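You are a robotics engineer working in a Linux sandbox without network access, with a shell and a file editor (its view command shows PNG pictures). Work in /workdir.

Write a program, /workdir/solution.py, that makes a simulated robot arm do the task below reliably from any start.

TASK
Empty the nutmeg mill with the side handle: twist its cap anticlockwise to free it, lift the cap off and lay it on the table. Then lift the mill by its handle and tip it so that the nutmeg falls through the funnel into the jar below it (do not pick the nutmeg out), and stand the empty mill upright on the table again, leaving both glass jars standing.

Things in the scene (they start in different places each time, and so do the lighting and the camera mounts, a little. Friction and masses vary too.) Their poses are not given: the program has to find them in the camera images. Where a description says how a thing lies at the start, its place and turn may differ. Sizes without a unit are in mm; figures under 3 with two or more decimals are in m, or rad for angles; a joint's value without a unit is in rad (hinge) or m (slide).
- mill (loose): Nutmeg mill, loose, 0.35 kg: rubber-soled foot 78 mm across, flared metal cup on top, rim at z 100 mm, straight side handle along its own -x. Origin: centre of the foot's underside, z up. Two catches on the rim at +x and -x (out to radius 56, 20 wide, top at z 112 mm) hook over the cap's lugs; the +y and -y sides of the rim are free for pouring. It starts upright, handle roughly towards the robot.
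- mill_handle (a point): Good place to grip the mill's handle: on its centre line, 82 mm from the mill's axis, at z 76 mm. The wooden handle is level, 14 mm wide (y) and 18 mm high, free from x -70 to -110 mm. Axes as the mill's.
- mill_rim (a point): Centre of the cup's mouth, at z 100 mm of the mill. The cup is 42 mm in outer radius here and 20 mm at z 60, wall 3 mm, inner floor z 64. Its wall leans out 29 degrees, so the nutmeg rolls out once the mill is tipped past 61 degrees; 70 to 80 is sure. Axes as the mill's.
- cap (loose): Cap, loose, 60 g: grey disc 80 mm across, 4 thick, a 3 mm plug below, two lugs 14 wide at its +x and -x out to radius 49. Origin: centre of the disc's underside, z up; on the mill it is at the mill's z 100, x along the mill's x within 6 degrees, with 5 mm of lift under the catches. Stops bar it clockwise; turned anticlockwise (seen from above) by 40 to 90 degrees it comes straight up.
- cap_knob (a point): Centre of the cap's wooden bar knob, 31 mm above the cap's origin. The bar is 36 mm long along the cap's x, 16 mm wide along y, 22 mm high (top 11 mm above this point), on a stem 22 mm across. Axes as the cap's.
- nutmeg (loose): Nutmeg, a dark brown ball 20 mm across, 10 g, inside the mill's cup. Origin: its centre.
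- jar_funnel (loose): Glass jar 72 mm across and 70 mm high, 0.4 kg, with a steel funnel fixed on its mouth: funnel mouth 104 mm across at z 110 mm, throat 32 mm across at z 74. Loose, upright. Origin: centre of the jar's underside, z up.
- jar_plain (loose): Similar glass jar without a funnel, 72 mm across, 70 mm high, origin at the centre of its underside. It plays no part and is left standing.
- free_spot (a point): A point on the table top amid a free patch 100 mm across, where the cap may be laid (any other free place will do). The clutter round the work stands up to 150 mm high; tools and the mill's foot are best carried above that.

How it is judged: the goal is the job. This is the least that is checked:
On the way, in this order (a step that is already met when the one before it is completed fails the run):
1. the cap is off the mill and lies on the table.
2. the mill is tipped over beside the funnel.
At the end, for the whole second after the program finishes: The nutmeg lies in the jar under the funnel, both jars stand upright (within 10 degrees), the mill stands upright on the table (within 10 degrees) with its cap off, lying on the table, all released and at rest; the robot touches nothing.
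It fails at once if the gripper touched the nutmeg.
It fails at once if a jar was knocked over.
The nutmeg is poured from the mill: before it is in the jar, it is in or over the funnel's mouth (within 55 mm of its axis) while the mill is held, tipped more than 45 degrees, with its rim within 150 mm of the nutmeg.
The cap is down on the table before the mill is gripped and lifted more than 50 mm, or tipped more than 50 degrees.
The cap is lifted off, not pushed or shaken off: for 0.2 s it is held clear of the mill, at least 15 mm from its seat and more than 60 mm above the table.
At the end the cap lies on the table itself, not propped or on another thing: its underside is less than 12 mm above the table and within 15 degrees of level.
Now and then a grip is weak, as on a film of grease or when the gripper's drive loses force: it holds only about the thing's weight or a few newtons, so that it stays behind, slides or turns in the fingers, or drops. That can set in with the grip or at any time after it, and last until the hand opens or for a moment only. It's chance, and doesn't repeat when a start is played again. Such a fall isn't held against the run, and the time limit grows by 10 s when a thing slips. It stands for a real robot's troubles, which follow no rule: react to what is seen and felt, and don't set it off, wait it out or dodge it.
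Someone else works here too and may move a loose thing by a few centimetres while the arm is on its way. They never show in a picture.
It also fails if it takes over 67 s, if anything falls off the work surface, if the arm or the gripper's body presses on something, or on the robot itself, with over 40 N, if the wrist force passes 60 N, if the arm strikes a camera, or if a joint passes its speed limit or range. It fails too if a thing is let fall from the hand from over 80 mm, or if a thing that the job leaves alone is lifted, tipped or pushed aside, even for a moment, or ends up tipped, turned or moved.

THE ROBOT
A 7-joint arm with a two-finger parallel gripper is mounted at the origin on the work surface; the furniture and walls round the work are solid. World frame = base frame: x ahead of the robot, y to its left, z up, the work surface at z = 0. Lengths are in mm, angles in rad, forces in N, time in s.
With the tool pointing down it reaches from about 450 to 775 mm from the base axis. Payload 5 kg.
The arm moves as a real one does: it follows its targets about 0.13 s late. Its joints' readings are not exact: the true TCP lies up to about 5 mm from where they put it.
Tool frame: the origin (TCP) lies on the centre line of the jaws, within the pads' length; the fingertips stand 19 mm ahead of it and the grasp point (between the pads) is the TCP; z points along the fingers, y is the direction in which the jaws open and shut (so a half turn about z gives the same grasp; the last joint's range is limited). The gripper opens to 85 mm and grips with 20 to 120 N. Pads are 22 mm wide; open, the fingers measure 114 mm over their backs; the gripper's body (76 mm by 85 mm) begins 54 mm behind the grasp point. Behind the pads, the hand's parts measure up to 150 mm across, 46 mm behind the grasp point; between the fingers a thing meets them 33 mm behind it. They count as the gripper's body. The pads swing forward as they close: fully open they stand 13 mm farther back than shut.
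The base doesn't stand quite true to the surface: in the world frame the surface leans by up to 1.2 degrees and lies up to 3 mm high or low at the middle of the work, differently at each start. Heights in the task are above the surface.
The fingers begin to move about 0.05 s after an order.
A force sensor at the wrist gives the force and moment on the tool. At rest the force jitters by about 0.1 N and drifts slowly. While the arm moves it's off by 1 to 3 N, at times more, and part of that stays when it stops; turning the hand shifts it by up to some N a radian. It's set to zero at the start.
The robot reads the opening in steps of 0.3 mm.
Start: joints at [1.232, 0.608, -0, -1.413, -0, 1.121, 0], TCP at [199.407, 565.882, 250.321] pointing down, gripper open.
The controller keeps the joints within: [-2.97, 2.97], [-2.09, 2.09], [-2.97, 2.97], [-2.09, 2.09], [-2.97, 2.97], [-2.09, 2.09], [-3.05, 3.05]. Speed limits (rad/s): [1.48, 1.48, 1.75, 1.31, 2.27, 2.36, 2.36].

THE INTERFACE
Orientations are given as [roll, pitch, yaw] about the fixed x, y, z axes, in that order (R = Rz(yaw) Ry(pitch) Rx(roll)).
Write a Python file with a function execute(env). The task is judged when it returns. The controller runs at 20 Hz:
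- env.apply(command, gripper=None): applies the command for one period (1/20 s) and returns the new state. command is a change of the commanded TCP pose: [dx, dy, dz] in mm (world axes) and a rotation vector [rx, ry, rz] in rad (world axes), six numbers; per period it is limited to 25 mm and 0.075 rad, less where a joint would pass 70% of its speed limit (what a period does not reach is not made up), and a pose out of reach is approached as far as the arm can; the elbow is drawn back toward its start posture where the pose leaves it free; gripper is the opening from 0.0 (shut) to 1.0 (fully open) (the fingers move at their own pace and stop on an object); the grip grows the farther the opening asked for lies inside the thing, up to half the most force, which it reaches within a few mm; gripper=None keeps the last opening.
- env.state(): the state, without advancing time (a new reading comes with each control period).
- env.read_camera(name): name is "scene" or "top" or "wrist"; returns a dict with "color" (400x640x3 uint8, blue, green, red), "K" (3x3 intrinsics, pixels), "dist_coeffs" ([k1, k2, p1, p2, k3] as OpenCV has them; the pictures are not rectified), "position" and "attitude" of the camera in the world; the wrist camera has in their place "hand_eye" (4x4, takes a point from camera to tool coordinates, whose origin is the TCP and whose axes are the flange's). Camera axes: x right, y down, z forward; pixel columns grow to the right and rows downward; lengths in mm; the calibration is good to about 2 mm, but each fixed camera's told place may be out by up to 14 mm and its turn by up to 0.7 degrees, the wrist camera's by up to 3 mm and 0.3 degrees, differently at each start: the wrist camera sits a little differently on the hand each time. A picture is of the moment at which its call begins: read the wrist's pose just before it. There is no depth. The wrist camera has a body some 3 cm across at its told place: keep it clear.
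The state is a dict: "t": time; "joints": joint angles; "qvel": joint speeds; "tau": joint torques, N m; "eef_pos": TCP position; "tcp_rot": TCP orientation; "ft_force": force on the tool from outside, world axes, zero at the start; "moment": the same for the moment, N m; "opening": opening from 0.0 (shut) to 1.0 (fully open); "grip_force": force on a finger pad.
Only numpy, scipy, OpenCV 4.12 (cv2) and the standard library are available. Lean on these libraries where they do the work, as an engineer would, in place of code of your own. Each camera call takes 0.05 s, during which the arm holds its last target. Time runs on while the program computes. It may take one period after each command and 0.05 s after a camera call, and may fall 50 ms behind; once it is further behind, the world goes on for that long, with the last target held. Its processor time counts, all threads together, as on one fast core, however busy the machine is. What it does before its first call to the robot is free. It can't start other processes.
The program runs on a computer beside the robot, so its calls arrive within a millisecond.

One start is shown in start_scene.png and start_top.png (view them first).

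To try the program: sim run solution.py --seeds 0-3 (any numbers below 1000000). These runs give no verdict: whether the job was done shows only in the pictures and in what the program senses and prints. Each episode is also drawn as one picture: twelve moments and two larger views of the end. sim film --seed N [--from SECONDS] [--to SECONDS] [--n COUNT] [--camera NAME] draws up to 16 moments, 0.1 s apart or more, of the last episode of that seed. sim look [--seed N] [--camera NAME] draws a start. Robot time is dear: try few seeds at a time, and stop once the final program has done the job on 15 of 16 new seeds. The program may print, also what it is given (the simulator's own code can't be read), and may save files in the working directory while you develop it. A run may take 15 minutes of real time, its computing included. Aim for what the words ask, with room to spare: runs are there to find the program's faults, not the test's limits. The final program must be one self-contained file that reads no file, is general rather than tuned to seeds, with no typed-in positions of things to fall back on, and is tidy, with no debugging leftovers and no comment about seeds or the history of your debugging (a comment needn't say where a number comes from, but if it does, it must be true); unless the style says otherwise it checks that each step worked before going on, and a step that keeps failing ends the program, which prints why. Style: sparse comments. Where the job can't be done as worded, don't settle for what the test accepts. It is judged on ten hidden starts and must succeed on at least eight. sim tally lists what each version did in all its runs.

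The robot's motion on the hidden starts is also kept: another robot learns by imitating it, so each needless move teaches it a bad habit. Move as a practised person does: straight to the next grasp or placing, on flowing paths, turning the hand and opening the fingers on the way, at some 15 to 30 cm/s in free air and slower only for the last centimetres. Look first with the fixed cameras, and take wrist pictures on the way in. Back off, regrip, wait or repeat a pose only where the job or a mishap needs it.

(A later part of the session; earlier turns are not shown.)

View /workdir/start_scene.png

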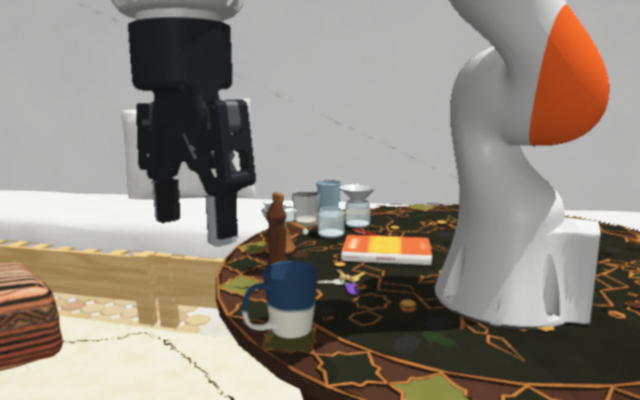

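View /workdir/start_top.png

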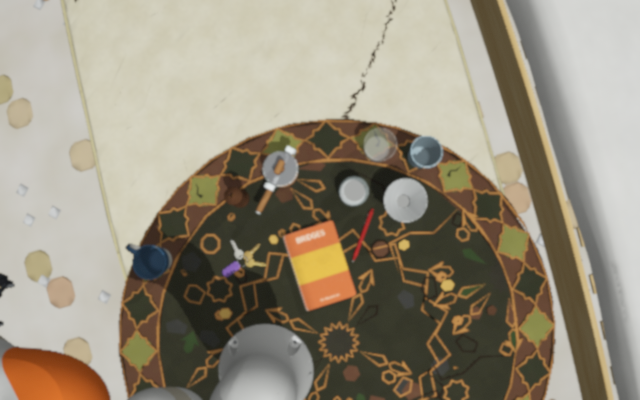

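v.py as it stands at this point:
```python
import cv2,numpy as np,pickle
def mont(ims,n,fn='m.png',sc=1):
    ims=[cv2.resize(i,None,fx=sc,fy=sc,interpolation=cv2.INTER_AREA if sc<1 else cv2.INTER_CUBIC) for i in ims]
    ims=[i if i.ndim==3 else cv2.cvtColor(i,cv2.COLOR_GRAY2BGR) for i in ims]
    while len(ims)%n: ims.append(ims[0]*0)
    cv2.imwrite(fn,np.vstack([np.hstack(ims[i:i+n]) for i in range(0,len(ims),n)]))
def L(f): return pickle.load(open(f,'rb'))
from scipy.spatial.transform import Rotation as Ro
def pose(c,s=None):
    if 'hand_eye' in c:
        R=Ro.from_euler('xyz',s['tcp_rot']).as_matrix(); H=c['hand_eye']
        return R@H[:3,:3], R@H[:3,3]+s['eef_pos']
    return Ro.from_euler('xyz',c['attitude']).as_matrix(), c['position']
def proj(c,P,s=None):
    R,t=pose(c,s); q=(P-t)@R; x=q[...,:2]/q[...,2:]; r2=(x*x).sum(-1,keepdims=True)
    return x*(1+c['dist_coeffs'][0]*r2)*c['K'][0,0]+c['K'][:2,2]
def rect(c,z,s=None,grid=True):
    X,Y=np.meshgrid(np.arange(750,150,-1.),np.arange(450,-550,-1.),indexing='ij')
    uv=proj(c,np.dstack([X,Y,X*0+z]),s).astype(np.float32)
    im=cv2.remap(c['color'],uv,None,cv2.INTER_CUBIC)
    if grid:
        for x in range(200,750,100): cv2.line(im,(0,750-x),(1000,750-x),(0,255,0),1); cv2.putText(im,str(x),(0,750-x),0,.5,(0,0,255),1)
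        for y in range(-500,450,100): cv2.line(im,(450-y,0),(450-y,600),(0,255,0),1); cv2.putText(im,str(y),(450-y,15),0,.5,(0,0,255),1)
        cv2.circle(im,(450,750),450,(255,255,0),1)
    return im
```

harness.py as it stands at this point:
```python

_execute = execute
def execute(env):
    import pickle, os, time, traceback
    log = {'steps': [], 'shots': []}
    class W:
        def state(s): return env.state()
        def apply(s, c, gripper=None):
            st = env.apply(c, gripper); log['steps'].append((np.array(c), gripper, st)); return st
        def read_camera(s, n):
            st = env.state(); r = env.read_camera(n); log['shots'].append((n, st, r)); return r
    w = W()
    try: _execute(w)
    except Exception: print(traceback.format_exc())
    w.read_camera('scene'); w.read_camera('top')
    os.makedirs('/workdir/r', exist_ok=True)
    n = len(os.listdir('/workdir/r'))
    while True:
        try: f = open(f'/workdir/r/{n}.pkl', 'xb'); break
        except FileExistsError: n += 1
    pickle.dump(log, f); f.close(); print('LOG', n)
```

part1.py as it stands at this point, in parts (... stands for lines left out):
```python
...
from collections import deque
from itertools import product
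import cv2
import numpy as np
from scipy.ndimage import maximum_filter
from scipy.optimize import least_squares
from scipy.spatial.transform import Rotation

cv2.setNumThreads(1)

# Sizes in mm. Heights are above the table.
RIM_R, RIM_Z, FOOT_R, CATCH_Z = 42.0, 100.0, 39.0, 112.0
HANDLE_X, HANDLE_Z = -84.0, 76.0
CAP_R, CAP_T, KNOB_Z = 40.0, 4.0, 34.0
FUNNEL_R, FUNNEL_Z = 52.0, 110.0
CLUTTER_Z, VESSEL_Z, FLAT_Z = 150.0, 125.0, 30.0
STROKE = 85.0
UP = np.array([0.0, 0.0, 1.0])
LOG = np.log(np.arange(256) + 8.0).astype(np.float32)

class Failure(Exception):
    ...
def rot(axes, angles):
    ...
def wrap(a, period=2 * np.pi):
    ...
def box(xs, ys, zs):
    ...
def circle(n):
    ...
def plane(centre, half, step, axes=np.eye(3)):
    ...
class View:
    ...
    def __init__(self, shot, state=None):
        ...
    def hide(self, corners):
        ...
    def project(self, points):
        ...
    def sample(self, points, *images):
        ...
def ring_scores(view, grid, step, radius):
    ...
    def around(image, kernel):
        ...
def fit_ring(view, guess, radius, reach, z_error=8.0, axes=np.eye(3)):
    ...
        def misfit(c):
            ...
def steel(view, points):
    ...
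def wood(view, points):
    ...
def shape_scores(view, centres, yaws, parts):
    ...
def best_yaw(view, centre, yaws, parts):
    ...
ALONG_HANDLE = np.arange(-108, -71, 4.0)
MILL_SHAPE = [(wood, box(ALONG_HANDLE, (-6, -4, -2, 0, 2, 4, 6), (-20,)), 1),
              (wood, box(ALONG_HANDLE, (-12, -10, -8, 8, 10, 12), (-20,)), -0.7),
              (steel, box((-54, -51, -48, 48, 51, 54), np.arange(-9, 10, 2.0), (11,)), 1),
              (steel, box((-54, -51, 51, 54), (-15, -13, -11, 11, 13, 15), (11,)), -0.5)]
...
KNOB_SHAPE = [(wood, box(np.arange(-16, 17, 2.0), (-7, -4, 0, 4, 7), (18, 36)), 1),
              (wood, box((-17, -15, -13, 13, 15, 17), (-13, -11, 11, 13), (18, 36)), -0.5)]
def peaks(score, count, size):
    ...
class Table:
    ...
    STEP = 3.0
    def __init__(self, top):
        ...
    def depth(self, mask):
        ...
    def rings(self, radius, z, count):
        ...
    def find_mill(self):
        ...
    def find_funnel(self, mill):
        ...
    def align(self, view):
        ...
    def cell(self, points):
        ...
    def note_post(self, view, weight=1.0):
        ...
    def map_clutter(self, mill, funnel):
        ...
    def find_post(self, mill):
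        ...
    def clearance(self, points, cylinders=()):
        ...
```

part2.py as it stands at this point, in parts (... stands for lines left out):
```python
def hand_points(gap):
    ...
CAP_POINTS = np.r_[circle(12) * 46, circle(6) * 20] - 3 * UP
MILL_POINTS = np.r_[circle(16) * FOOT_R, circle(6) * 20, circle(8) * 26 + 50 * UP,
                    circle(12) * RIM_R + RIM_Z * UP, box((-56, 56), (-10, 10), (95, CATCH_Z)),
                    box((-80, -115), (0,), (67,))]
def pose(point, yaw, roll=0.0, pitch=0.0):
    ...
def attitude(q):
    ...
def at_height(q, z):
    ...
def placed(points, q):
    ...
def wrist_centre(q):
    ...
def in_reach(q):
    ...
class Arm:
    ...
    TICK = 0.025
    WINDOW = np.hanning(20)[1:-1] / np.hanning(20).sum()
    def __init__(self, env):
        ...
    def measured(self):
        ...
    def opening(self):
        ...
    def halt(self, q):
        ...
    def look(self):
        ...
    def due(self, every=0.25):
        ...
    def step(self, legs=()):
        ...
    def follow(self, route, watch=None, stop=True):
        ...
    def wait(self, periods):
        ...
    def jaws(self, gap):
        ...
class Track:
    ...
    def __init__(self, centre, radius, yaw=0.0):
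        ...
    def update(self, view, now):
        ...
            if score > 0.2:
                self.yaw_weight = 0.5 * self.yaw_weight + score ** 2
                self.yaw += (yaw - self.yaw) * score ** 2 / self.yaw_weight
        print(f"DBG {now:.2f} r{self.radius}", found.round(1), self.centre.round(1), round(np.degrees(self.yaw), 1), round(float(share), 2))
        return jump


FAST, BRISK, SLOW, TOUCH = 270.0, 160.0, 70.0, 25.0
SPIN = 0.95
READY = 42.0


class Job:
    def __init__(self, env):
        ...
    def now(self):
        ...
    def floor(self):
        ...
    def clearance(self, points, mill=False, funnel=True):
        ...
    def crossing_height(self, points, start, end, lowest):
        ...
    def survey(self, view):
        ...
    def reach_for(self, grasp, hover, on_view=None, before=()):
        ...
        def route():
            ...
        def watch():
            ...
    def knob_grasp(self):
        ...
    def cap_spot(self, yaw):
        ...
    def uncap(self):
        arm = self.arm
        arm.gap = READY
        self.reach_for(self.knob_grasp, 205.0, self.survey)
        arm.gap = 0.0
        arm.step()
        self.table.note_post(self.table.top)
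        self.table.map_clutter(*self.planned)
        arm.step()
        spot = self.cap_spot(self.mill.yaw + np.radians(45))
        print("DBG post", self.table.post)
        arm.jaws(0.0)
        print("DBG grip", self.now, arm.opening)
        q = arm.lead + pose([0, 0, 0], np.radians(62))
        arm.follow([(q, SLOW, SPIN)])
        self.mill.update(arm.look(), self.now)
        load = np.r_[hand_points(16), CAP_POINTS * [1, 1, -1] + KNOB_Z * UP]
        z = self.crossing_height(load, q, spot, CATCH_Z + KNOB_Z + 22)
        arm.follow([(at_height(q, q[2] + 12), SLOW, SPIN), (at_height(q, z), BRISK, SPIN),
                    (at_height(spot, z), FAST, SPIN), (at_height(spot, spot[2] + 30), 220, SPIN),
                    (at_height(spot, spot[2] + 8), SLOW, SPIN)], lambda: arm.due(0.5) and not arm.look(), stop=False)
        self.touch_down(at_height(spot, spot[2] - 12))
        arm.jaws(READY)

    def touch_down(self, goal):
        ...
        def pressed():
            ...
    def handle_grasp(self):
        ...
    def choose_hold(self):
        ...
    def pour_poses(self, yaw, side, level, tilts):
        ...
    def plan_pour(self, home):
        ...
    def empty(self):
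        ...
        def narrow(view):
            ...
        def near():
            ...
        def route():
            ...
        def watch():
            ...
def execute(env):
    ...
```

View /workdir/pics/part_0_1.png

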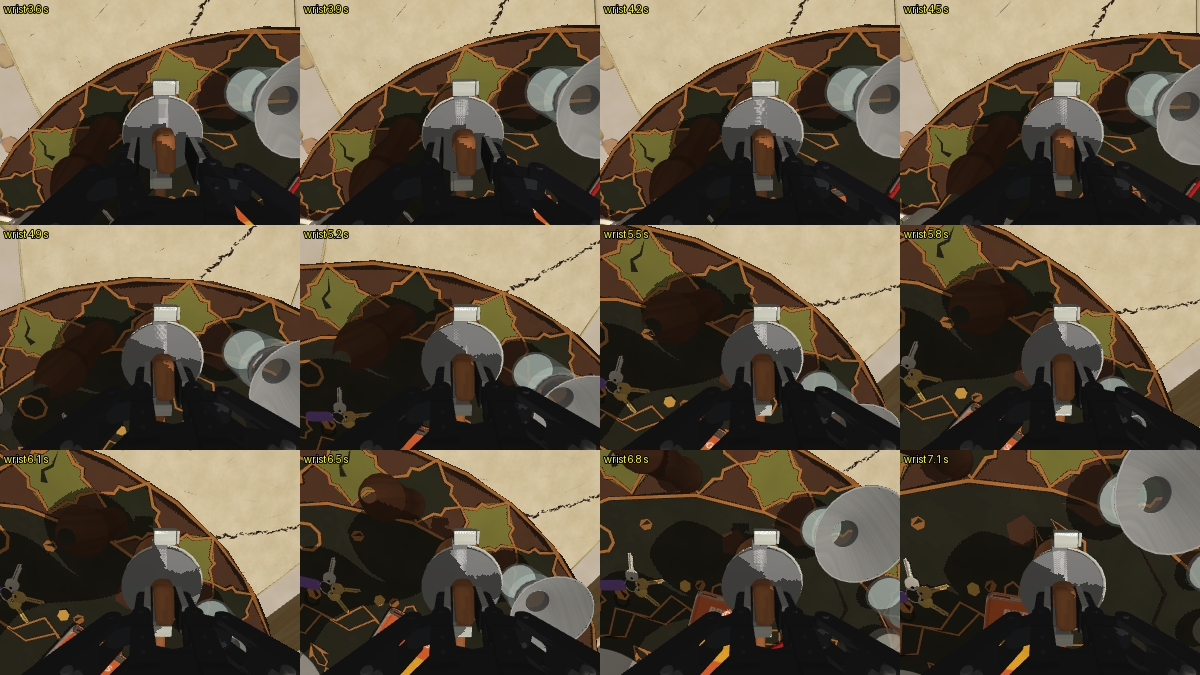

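```bash
cd /workdir; cat > harness.py <<'E'

_execute = execute
def execute(env):
    import pickle, os, time, traceback
    os.makedirs('/workdir/r', exist_ok=True)
    n = len(os.listdir('/workdir/r'))
    while True:
        try: f = open(f'/workdir/r/{n}.pkl', 'xb', buffering=0); break
        except FileExistsError: n += 1
    print('LOG', n)
    class W:
        def state(s): return env.state()
        def apply(s, c, gripper=None):
            st = env.apply(c, gripper); pickle.dump(('step', np.array(c), gripper, st), f); return st
        def read_camera(s, n):
            st = env.state(); r = env.read_camera(n); pickle.dump(('shot', n, st, r), f); return r
    w = W()
    try: _execute(w)
    except Exception: print(traceback.format_exc())
    w.read_camera('scene'); w.read_camera('top')
E
cat >> v.py <<'E'
def RL(n):
    f=open(f'r/{n}.pkl','rb'); st=[];sh=[]
    while True:
        try: e=pickle.load(f)
        except Exception: break
        (st if e[0]=='step' else sh).append(e[1:])
    return st,sh
def trace(n,t0,t1,k=1):
    st,sh=RL(n); np.set_printoptions(precision=2,suppress=True,linewidth=200)
    for c,g,s in st[::k]:
        if t0<=s['t']<=t1:
            R=Ro.from_euler('xyz',s['tcp_rot']).as_matrix()
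            print('%.2f'%s['t'],s['eef_pos'].round(1),np.degrees(s['tcp_rot']).round(0),'F',s['ft_force'].round(1),'Mt',(R.T@s['moment']).round(3)*1000,'o %.1f g %.1f'%(s['opening']*85,s['grip_force']))
def shots(n,t0,t1,cols=4,sc=.75,k=1,fn='m.png'):
    st,sh=RL(n); o=[]
    for nm,s,r in sh:
        if t0<=s['t']<=t1:
            im=r['color'].copy(); cv2.putText(im,'%.2f'%s['t'],(5,25),0,.8,(0,0,255),2); o.append(im)
    mont(o[::k],cols,fn,sc)
E
cat > exp.py <<'E'
KNOB_Z=42.
def execute(env):
    j=Job(env); arm=j.arm; arm.gap=READY
    j.reach_for(j.knob_grasp,205.,j.survey)
    arm.jaws(0.); arm.wait(6); arm.look(); arm.wait(2)
    q=arm.lead.copy()
    for k in range(8):
        arm.follow([(q+pose([0,0,0],np.radians(4*k+4)),SLOW,SPIN)],stop=False)
    arm.wait(14); arm.look()
    arm.follow([(arm.lead-pose([0,0,2.5],0),3,SPIN)],lambda: arm.state['ft_force'][2]>8); arm.halt(arm.sent)
    arm.wait(5)
    arm.follow([(arm.lead+pose([0,0,0],np.radians(35)),SLOW,SPIN)]); arm.wait(3); arm.look()
E
cat part1.py part2.py exp.py harness.py > dev.py; sim run dev.py --seeds 1; python3 -c "
from v import *
trace(0,3.2,10); shots(0,3.3,10,3,1)"
```

View /workdir/m.png

```text
seed 1: ran (9.05 s)
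  peaks (forces smoothed over 0.04 s; joint_speed as a share of its limit): {'wrist_N': 15.2, 'joint_speed': 0.48}
  printed:
    LOG 0
    DBG 2.40 r42.0 [531.6 -18.1  99.2] [531.6 -18.1  99.2] 1.0 1.0
    DBG 2.65 r42.0 [531.7 -18.   98.9] [531.7 -18.   99. ] 0.7 1.0
    DBG 2.90 r42.0 [531.9 -17.7  98.7] [531.8 -17.9  98.9] -0.8 0.92
    DBG 3.15 r42.0 [531.8 -17.8  98.2] [531.8 -17.9  98.8] -1.3 0.57
    DBG 3.40 r42.0 [531.7 -17.8  97.6] [531.8 -17.9  98.7] -1.7 0.48
    DBG 3.65 r42.0 [531.8 -17.7  98.1] [531.8 -17.9  98.6] -2.0 0.46
seed 1 drawn, picture: /workdir/pics/film_7_1.png
1 run
3.25 [531.5 -17.9 161.9] [180.   0.   1.] F [-0.3  0.6 -1. ] Mt [ 1. -9. -4.] o 42.0 g 0.0
3.30 [531.7 -18.  158.1] [180.   0.   0.] F [-1.1  0.1  0.3] Mt [-2. -4. -3.] o 42.0 g 0.0
3.35 [531.7 -18.  153.7] [180.  -0.   0.] F [-1.4 -0.4 -0.6] Mt [-8.  3.  2.] o 42.0 g 0.0
3.40 [531.7 -18.  149.7] [180.   0.  -0.] F [-0.8 -0.2 -0.4] Mt [-12.   4.   8.] o 42.0 g 0.0
3.50 [531.7 -17.9 144.6] [180.   0.  -1.] F [-0.7  0.5 -1. ] Mt [  2. -10.  -7.] o 42.0 g 0.0
3.55 [531.7 -17.9 143.2] [180.   0.  -1.] F [-0.3  0.8 -0.7] Mt [ 8. -8. -6.] o 42.0 g 0.0
3.60 [531.7 -17.9 142.1] [180.   0.  -1.] F [-0.5  0.3 -0.9] Mt [-2. -0. -4.] o 42.0 g 0.0
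3.65 [531.7 -17.9 141.4] [180.   0.  -1.] F [-0.8  0.2 -0.7] Mt [-11.   4.  -3.] o 42.0 g 0.0
3.75 [531.7 -17.9 140.9] [180.   0.  -1.] F [-0.5  0.5 -0.5] Mt [ 2. -8.  2.] o 42.0 g 0.0
3.80 [531.7 -17.9 140.8] [-180.    0.   -2.] F [-0.7  0.6 -0.5] Mt [ 2. -1. -9.] o 42.0 g 0.0
3.85 [531.8 -17.9 140.7] [180.   0.  -2.] F [-0.8  0.7 -0.6] Mt [ 3. -4. -5.] o 36.1 g 0.0
3.90 [531.7 -17.9 140.7] [180.   0.  -2.] F [-1.2  0.6 -0.2] Mt [ -4. -14.  -1.] o 28.7 g 0.0
3.95 [531.8 -17.9 140.7] [180.  -0.  -2.] F [-0.9  2.2  0.8] Mt [450.  -5.  -3.] o 21.3 g 2.4
4.00 [531.9 -17.9 140.8] [180.  -0.  -2.] F [-2.1  0.8  9.4] Mt [  42. -287.  -23.] o 16.8 g 58.5
4.05 [531.9 -17.9 140.9] [-180.   -0.   -2.] F [-3.   0.5  9.6] Mt [ -38. -377.  -25.] o 16.6 g 58.5
4.10 [531.9 -17.9 140.9] [-180.   -0.   -2.] F [-3.1  0.5  9.5] Mt [ -34. -382.  -49.] o 16.6 g 58.4
4.15 [531.9 -17.9 140.9] [-180.   -0.   -2.] F [-2.8  0.4  9.8] Mt [ -42. -402.  -49.] o 16.6 g 58.4
4.20 [531.9 -17.9 140.9] [-180.   -0.   -2.] F [-3.   0.3  9.9] Mt [ -55. -403.  -39.] o 16.6 g 58.5
4.25 [531.9 -17.9 140.9] [-180.   -0.   -2.] F [-3.   0.3  9.9] Mt [ -55. -400.  -40.] o 16.6 g 58.5
4.30 [531.9 -17.9 140.9] [-180.   -0.   -2.] F [-3.1  0.4 10.1] Mt [ -64. -407.  -43.] o 16.6 g 58.5
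4.35 [531.9 -17.9 140.9] [-180.   -0.   -2.] F [-3.2  0.5 10.3] Mt [ -58. -407.  -39.] o 16.6 g 58.5
4.40 [531.9 -17.9 140.9] [-180.   -0.   -2.] F [-3.   0.2 10.2] Mt [ -67. -401.  -60.] o 16.6 g 58.6
4.50 [531.9 -17.9 140.9] [-180.   -0.   -2.] F [-2.9  0.4 10.5] Mt [ -56. -412.  -51.] o 16.6 g 58.6
4.55 [531.9 -17.9 140.9] [-180.   -0.   -2.] F [-3.1  0.3 10.3] Mt [ -80. -413.  -55.] o 16.6 g 58.6
4.60 [531.9 -17.9 140.9] [-180.   -0.   -2.] F [-2.9  0.2 10.2] Mt [ -87. -417.  -48.] o 16.6 g 58.6
4.65 [531.9 -17.9 140.9] [180.  -0.  -2.] F [-3.  -0.1 10.5] Mt [ -92. -409.  -17.] o 16.6 g 58.6
4.70 [531.9 -17.9 140.9] [-180.   -0.   -2.] F [-3.2 -0.1 10.5] Mt [ -98. -406.    4.] o 16.6 g 58.6
4.75 [531.9 -17.9 140.9] [180.  -0.  -2.] F [-2.8  0.2 10.9] Mt [-127. -389.   45.] o 16.6 g 58.6
4.80 [531.9 -17.9 140.9] [180.  -0.  -1.] F [-2.   0.2 11. ] Mt [-109. -261.   77.] o 16.6 g 58.5
4.85 [532.  -17.9 140.9] [180.  -0.  -1.] F [-0.8 -0.1 10.8] Mt [-70. -60. 100.] o 16.6 g 58.5
4.90 [532.  -17.9 140.9] [180.  -0.   0.] F [-1.1  0.  10.7] Mt [-57.  11.  84.] o 16.6 g 58.4
4.95 [532.1 -17.9 140.9] [180.  -0.   2.] F [-0.9 -0.7 10.4] Mt [-50.  22.  97.] o 16.6 g 58.5
5.00 [532.1 -17.9 140.9] [180.  -0.   4.] F [-1.2 -0.6 11.2] Mt [-41.  49.  92.] o 16.6 g 58.5
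5.05 [532.1 -17.9 140.9] [180.  -0.   5.] F [-1.2 -0.  11.1] Mt [-32.  33.  88.] o 16.6 g 58.5
5.10 [532.1 -17.9 141. ] [180.  -0.   7.] F [-0.4  0.4 11.3] Mt [-47.  46.  86.] o 16.6 g 58.6
5.15 [532.1 -17.9 141. ] [180.  -0.   9.] F [-0.5 -0.2 12. ] Mt [-42.  48.  85.] o 16.6 g 58.6
5.20 [532.1 -17.9 141. ] [180.  -0.  11.] F [-0.5  0.1 11.7] Mt [-47.  41.  88.] o 16.6 g 58.6
5.25 [532.1 -17.9 141. ] [180.  -0.  13.] F [-0.7  0.3 11. ] Mt [-24.  44.  76.] o 16.6 g 58.7
5.30 [532.1 -17.9 141. ] [180.  -0.  15.] F [-0.8 -0.5 12.3] Mt [-45.  32.  86.] o 16.6 g 58.7
5.35 [532.1 -17.9 141. ] [180.  -0.  17.] F [-0.6 -1.  12.2] Mt [-26.  45. 107.] o 16.6 g 58.7
5.40 [532.1 -17.9 141. ] [180.  -0.  19.] F [-0.5 -0.7 12.3] Mt [-46.  49.  90.] o 16.6 g 58.8
5.45 [532.1 -17.9 141. ] [180.  -0.  21.] F [-0.4 -0.5 12.3] Mt [-37.  42. 100.] o 16.6 g 58.8
5.50 [532.1 -17.9 141. ] [180.  -0.  23.] F [-0.4 -0.6 12.5] Mt [-25.  40.  96.] o 16.6 g 58.8
5.55 [532.1 -17.9 141. ] [180.  -0.  25.] F [ 0.2 -0.3 12.7] Mt [-42.  40.  92.] o 16.6 g 58.8
5.60 [532.1 -17.9 141. ] [180.  -0.  27.] F [-0.9  0.3 12.4] Mt [-13.  44.  90.] o 16.6 g 58.9
5.65 [532.1 -17.9 141. ] [180.  -0.  28.] F [-0.2 -0.2 12.1] Mt [-37.  47.  84.] o 16.6 g 58.9
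5.70 [532.1 -17.9 141. ] [180.  -0.  29.] F [-0.4 -0.4 12.6] Mt [-39.  44.  91.] o 16.6 g 58.9
5.75 [532.2 -17.9 141. ] [180.  -0.  29.] F [-0.1  0.1 12.8] Mt [-25.  34.  96.] o 16.6 g 58.9
5.80 [532.2 -17.9 141. ] [180.  -0.  30.] F [-0.1 -0.5 12.8] Mt [-41.  30. 102.] o 16.6 g 58.9
5.85 [532.2 -17.9 141. ] [180.  -0.  30.] F [-0.3 -0.5 12.7] Mt [-42.  33. 105.] o 16.6 g 58.9
5.90 [532.2 -17.9 141. ] [180.  -0.  30.] F [-0.4 -0.4 12.8] Mt [-50.  29.  91.] o 16.6 g 58.8
5.95 [532.2 -17.9 141. ] [180.  -0.  30.] F [-0.5 -0.3 12.6] Mt [-49.  22.  83.] o 16.6 g 58.8
6.00 [532.2 -17.9 141. ] [180.  -0.  30.] F [-0.8 -0.6 12.9] Mt [-61.  16.  93.] o 16.6 g 58.8
6.05 [532.2 -17.9 141. ] [180.  -0.  30.] F [-0.4 -0.3 12.8] Mt [-59.  18. 106.] o 16.6 g 58.8
6.15 [532.2 -17.9 141. ] [180.  -0.  30.] F [-0.5 -0.4 12.7] Mt [-50.  19.  99.] o 16.6 g 58.9
6.20 [532.2 -17.9 141. ] [180.  -0.  30.] F [-0.5 -0.3 12.9] Mt [-49.  20. 102.] o 16.6 g 58.9
6.25 [532.2 -17.9 141. ] [180.  -0.  30.] F [-0.5 -0.3 12.9] Mt [-57.  21. 112.] o 16.6 g 58.9
6.30 [532.2 -17.9 141. ] [180.  -0.  30.] F [-0.4 -0.5 12.8] Mt [-59.  23. 103.] o 16.6 g 58.9
6.35 [532.2 -17.9 141. ] [180.  -0.  30.] F [-0.5 -0.6 12.7] Mt [-48.  19. 112.] o 16.6 g 58.9
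6.40 [532.2 -17.9 141. ] [180.  -0.  30.] F [-0.6 -0.5 12.9] Mt [-59.  18. 110.] o 16.6 g 58.9
6.45 [532.2 -17.9 141. ] [180.  -0.  30.] F [-0.6 -0.5 12.9] Mt [-54.   9. 113.] o 16.6 g 58.9
6.50 [532.2 -17.9 141. ] [180.  -0.  30.] F [-0.5 -0.5 12.9] Mt [-54.  12. 108.] o 16.6 g 58.9
6.55 [532.2 -17.9 141. ] [180.  -0.  30.] F [-0.4 -0.2 13. ] Mt [-52.  16.  92.] o 16.6 g 58.9
6.60 [532.2 -17.9 141. ] [180.  -0.  30.] F [-0.2 -0.2 12.7] Mt [-39.  25. 107.] o 16.6 g 58.9
6.65 [532.2 -17.9 141. ] [180.  -0.  31.] F [-0.1 -0.2 13.1] Mt [-46.  37.  90.] o 16.6 g 58.9
6.70 [532.2 -17.9 141. ] [180.  -0.  32.] F [-0.9 -1.  13.4] Mt [-35.  27.  95.] o 16.6 g 58.9
6.75 [532.2 -17.9 141. ] [180.  -0.  33.] F [ 0.1 -0.3 13.4] Mt [-31.  39. 105.] o 16.6 g 58.9
6.80 [532.2 -17.9 141. ] [180.  -0.  35.] F [-0.1  0.2 12.7] Mt [-36.  43. 109.] o 16.6 g 59.0
6.85 [532.2 -17.9 141. ] [180.  -0.  37.] F [-0.2  0.3 13.4] Mt [-37.  38. 120.] o 16.6 g 59.0
6.90 [532.2 -17.9 141.1] [180.  -0.  39.] F [ 0.1 -0.3 13.5] Mt [-19.  34.  93.] o 16.6 g 59.1
6.95 [532.2 -17.9 141.1] [180.  -0.  42.] F [-0.7  0.1 14.8] Mt [-29.  49. 100.] o 16.6 g 59.1
7.00 [532.2 -17.9 141.1] [180.  -0.  45.] F [ 0.2 -0.4 14.6] Mt [-33.  41. 111.] o 16.6 g 59.2
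7.05 [532.2 -17.9 141.1] [180.  -0.  47.] F [ 0.9 -0.4 14.1] Mt [-28.  49. 111.] o 16.6 g 59.2
7.10 [532.2 -17.9 141.1] [180.  -0.  50.] F [-0.3  0.  15.1] Mt [-28.  41. 103.] o 16.6 g 59.2
7.15 [532.2 -17.9 141.1] [180.  -0.  53.] F [ 0.2  0.7 15. ] Mt [-24.  45. 115.] o 16.6 g 59.3
7.20 [532.2 -17.9 141.1] [180.  -0.  55.] F [-0.1 -0.2 14.9] Mt [-32.  40. 117.] o 16.6 g 59.3
7.25 [532.2 -17.9 141.1] [180.  -0.  58.] F [ 0.  -0.2 14.9] Mt [-29.  48. 100.] o 16.6 g 59.3
7.30 [532.2 -17.9 141.1] [180.  -0.  60.] F [ 0.2 -0.7 14.8] Mt [-18.  35. 116.] o 16.6 g 59.3
7.35 [532.2 -17.9 141.1] [180.  -0.  62.] F [-0.1 -0.6 15.4] Mt [-38.  43. 108.] o 16.6 g 59.3
7.40 [532.2 -17.9 141.1] [180.  -0.  63.] F [ 0.6 -0.4 15.2] Mt [-9. 43. 98.] o 16.6 g 59.3
7.45 [532.2 -17.9 141.1] [180.  -0.  64.] F [ 0.3  0.1 15.3] Mt [-11.  39.  96.] o 16.6 g 59.3
7.50 [532.2 -17.9 141.1] [180.  -0.  64.] F [ 0.2  0.2 15.4] Mt [-17.  32. 100.] o 16.6 g 59.3
7.55 [532.2 -17.9 141.1] [180.  -0.  65.] F [ 0.2 -0.  15. ] Mt [-30.  54. 107.] o 16.6 g 59.3
7.60 [532.3 -17.9 141.1] [180.  -0.  65.] F [ 0.6  0.2 14.9] Mt [-52.  64. 110.] o 16.6 g 59.3
```

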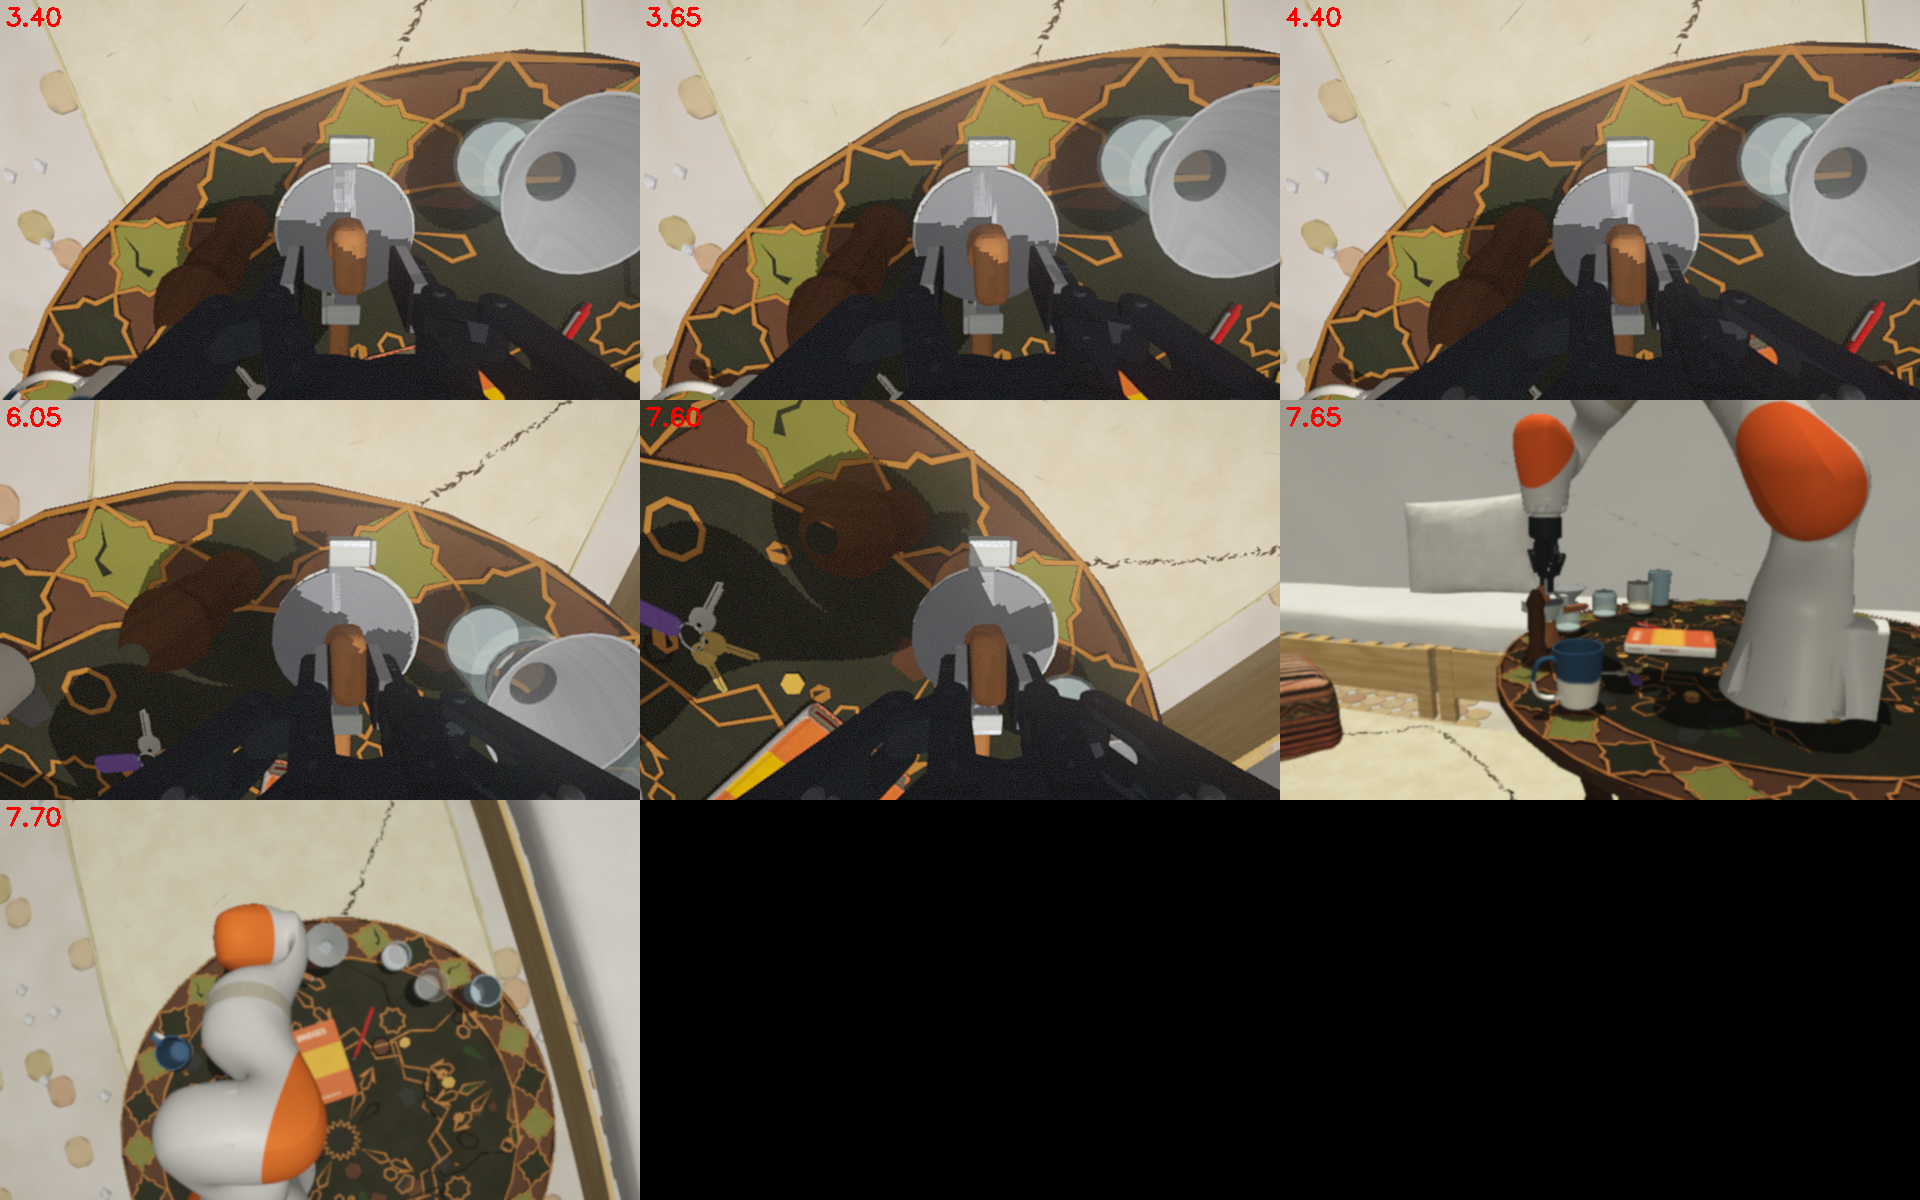

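```bash
cd /workdir; python3 - <<'E'
from v import *
st,sh=RL(0)
p0=sh[0][1]['eef_pos']; T=np.array([round(s['t']/.05) for c,g,s in st]); C=np.zeros((T.max()+1,3))
for t,(c,g,s) in zip(T,st): C[t]=c[:3]
cmd=p0+np.cumsum(C,0); E=np.array([s['eef_pos'] for c,g,s in st])
m=(T>10)&(T<76)
A=np.stack([cmd[T[m]-k]-cmd[T[m]] for k in range(1,9)],-1).reshape(-1,8); b=(E[m]-cmd[T[m]]).ravel()
w=np.linalg.lstsq(A,b,rcond=None)[0]; print(1-w.sum(),w.round(3),np.abs(A@w-b).max())
print(T[:30]); print(np.linalg.norm(np.diff(E,axis=0),axis=1)[:70]/np.diff(T)[:70]/.05//1)
E
python3 - <<'E'
s=open('/workdir/part1.py').read().replace("40.0, 4.0, 34.0","40.0, 4.0, 42.0"); open('/workdir/part1.py','w').write(s)
s=open('/workdir/part2.py').read()
s=s.replace("""        q = arm.lead + pose([0, 0, 0], np.radians(62))
        arm.follow([(q, SLOW, SPIN)])
""","""        q = arm.lead + pose([0, 0, 2.8], np.radians(62))
        arm.follow([(arm.lead + pose([0, 0, 2.8], 0), 20, SPIN), (q, SLOW, SPIN)])
""").replace("70.0, 25.0","70.0, 12.0")
open('/workdir/part2.py','w').write(s)
E
cat part1.py part2.py harness.py > dev.py; sim run dev.py --seeds 1; python3 -c "
from v import *
shots(1,3.6,40,5,.6)"
```

View /workdir/m.png

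```text
0.02465701172397461 [0.255 0.349 0.198 0.097 0.034 0.032 0.002 0.009] 0.5688900385266678
[ 3  5  6  7  8 10 11 12 13 15 16 17 18 20 21 22 23 25 26 27 28 30 31 32
 33 35 36 37 38 40]
[  1.  11.  47.  91. 126. 165. 267. 303. 248. 218. 300. 319. 254. 220.
 301. 320. 254. 221. 301. 319. 253. 221. 300. 318. 253. 222. 299. 318.
 254. 222. 299. 318. 254. 222. 299. 318. 254. 222. 299. 318. 253. 208.
 253. 232. 150. 115. 150. 152. 107.  77.  87.  80.  51.  28.  22.  13.
   5.   1.   1.   0.   0.   3.   1.   0.   0.   0.   0.   0.   0.   0.]
seed 1: ran (22.1 s)
  peaks (forces smoothed over 0.04 s; joint_speed as a share of its limit): {'wrist_N': 10.19, 'joint_speed': 0.56}
  printed:
    LOG 1
    DBG 2.40 r42.0 [531.6 -18.1  99.2] [531.6 -18.1  99.2] 1.0 1.0
    DBG 2.65 r42.0 [531.7 -18.   98.9] [531.7 -18.   99. ] 0.7 1.0
    DBG 2.90 r42.0 [531.9 -17.7  98.7] [531.8 -17.9  98.9] -0.8 0.92
    DBG 3.15 r42.0 [531.8 -17.8  98.2] [531.8 -17.9  98.8] -1.3 0.57
    DBG 3.40 r42.0 [531.7 -17.8  97.6] [531.8 -17.9  98.7] -1.7 0.48
    DBG 3.65 r42.0 [531.8 -17.7  98.1] [531.8 -17.9  98.6] -2.0 0.46
    DBG spot (np.float64(39.66692242446049), array([ 438.        , -120.        ,   43.63376412,    0.48848466,
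              0.        ,    0.        ]), np.float64(25.550568645187525))
    DBG post [504.  66.   0.]
    DBG grip 4.1 16.55409836065574
    DBG 5.80 r42.0 [531.4 -18.7 104.2] [531.7 -18.   99.8] -2.9 0.54
    DBG touch 8.4 True [ 438.  -120.    44.8    0.5   -0.    -0. ] [ 438.  -120.    43.4    0.5    0.     0. ] [-2.  -2.  -1.1 -0.9 -0.4 -0.3 -1.  -0.8 -0.4 -0.1 -0.5 -0.1 -0.1 -0.5
     -0.5 -0.1  0.9  3.4]
    DBG hold [10.0, -90.3, 9.4, 9.1, -91.2, -91.5, 8.2] 23.64286482977127
    DBG 9.55 r42.0 [532.5 -18.7  98.3] [531.8 -18.2  99.5] -1.2 0.5
    DBG 9.80 r42.0 [532.4 -18.4  97.9] [532.1 -18.3  98.6] -1.0 0.71
    DBG 10.05 r42.0 [532.4 -18.1  97.8] [532.3 -18.1  98.1] -0.7 0.79
    DBG 10.30 r42.0 [532.5 -17.9  97.9] [532.4 -18.   98. ] -0.7 0.71
    DBG 10.55 r42.0 [532.5 -17.9  98.1] [532.4 -18.   98. ] -0.7 0.62
    DBG 10.80 r42.0 [532.5 -18.   98.3] [532.5 -18.   98.1] -0.8 0.62
    DBG pour [[124.4, -0.62, 1.0, 90.0], [170.37, -0.27, 1.0, 140.0], [166.87, 0.08, 1.0, 140.0], [158.17, -0.62, -1.0, 115.0], [209.27, -0.27, -1.0, 165.0], [208.93, 0.08, -1.0, 165.0]]
    DBG grip 11.4 13.006791569086651
    DBG 12.65 r52.0 [ 560.  -156.6  105.7] [ 560.  -156.6  105.7] 0.0 0.71
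    DBG 13.05 r52.0 [ 560.  -154.9  106.9] [ 560.  -155.5  106.5] 0.0 0.71
    DBG 13.85 r52.0 [ 560.8 -153.7  110.1] [ 560.2 -155.   107.5] 0.0 0.5
    DBG 16.80 r52.0 [ 561.  -153.5  108.3] [ 560.4 -154.6  107.7] 0.0 0.46
    DBG 17.20 r52.0 [ 560.7 -153.8  108.6] [ 560.5 -154.4  107.9] 0.0 0.5
    DBG 17.60 r52.0 [ 560.2 -154.7  107.8] [ 560.4 -154.5  107.9] 0.0 0.62
    DBG 18.00 r52.0 [ 560.  -156.4  106.3] [ 560.2 -155.4  107.2] 0.0 0.71
    DBG touch 19.4 True [448.1 -20.4  76.3   0.    0.    0. ] [448.5 -16.8  74.9  -0.    0.    0. ] [-4.  -3.5 -3.1 -3.9 -3.8 -4.1 -3.8 -3.9 -3.  -2.7 -3.1 -0.9  0.9]
    DBG 20.65 r42.0 [531.6 -19.   98. ] [532.1 -18.4  98.1] -0.0 0.88
    Done.
seed 1 drawn, picture: /workdir/pics/film_8_1.png
1 run
```

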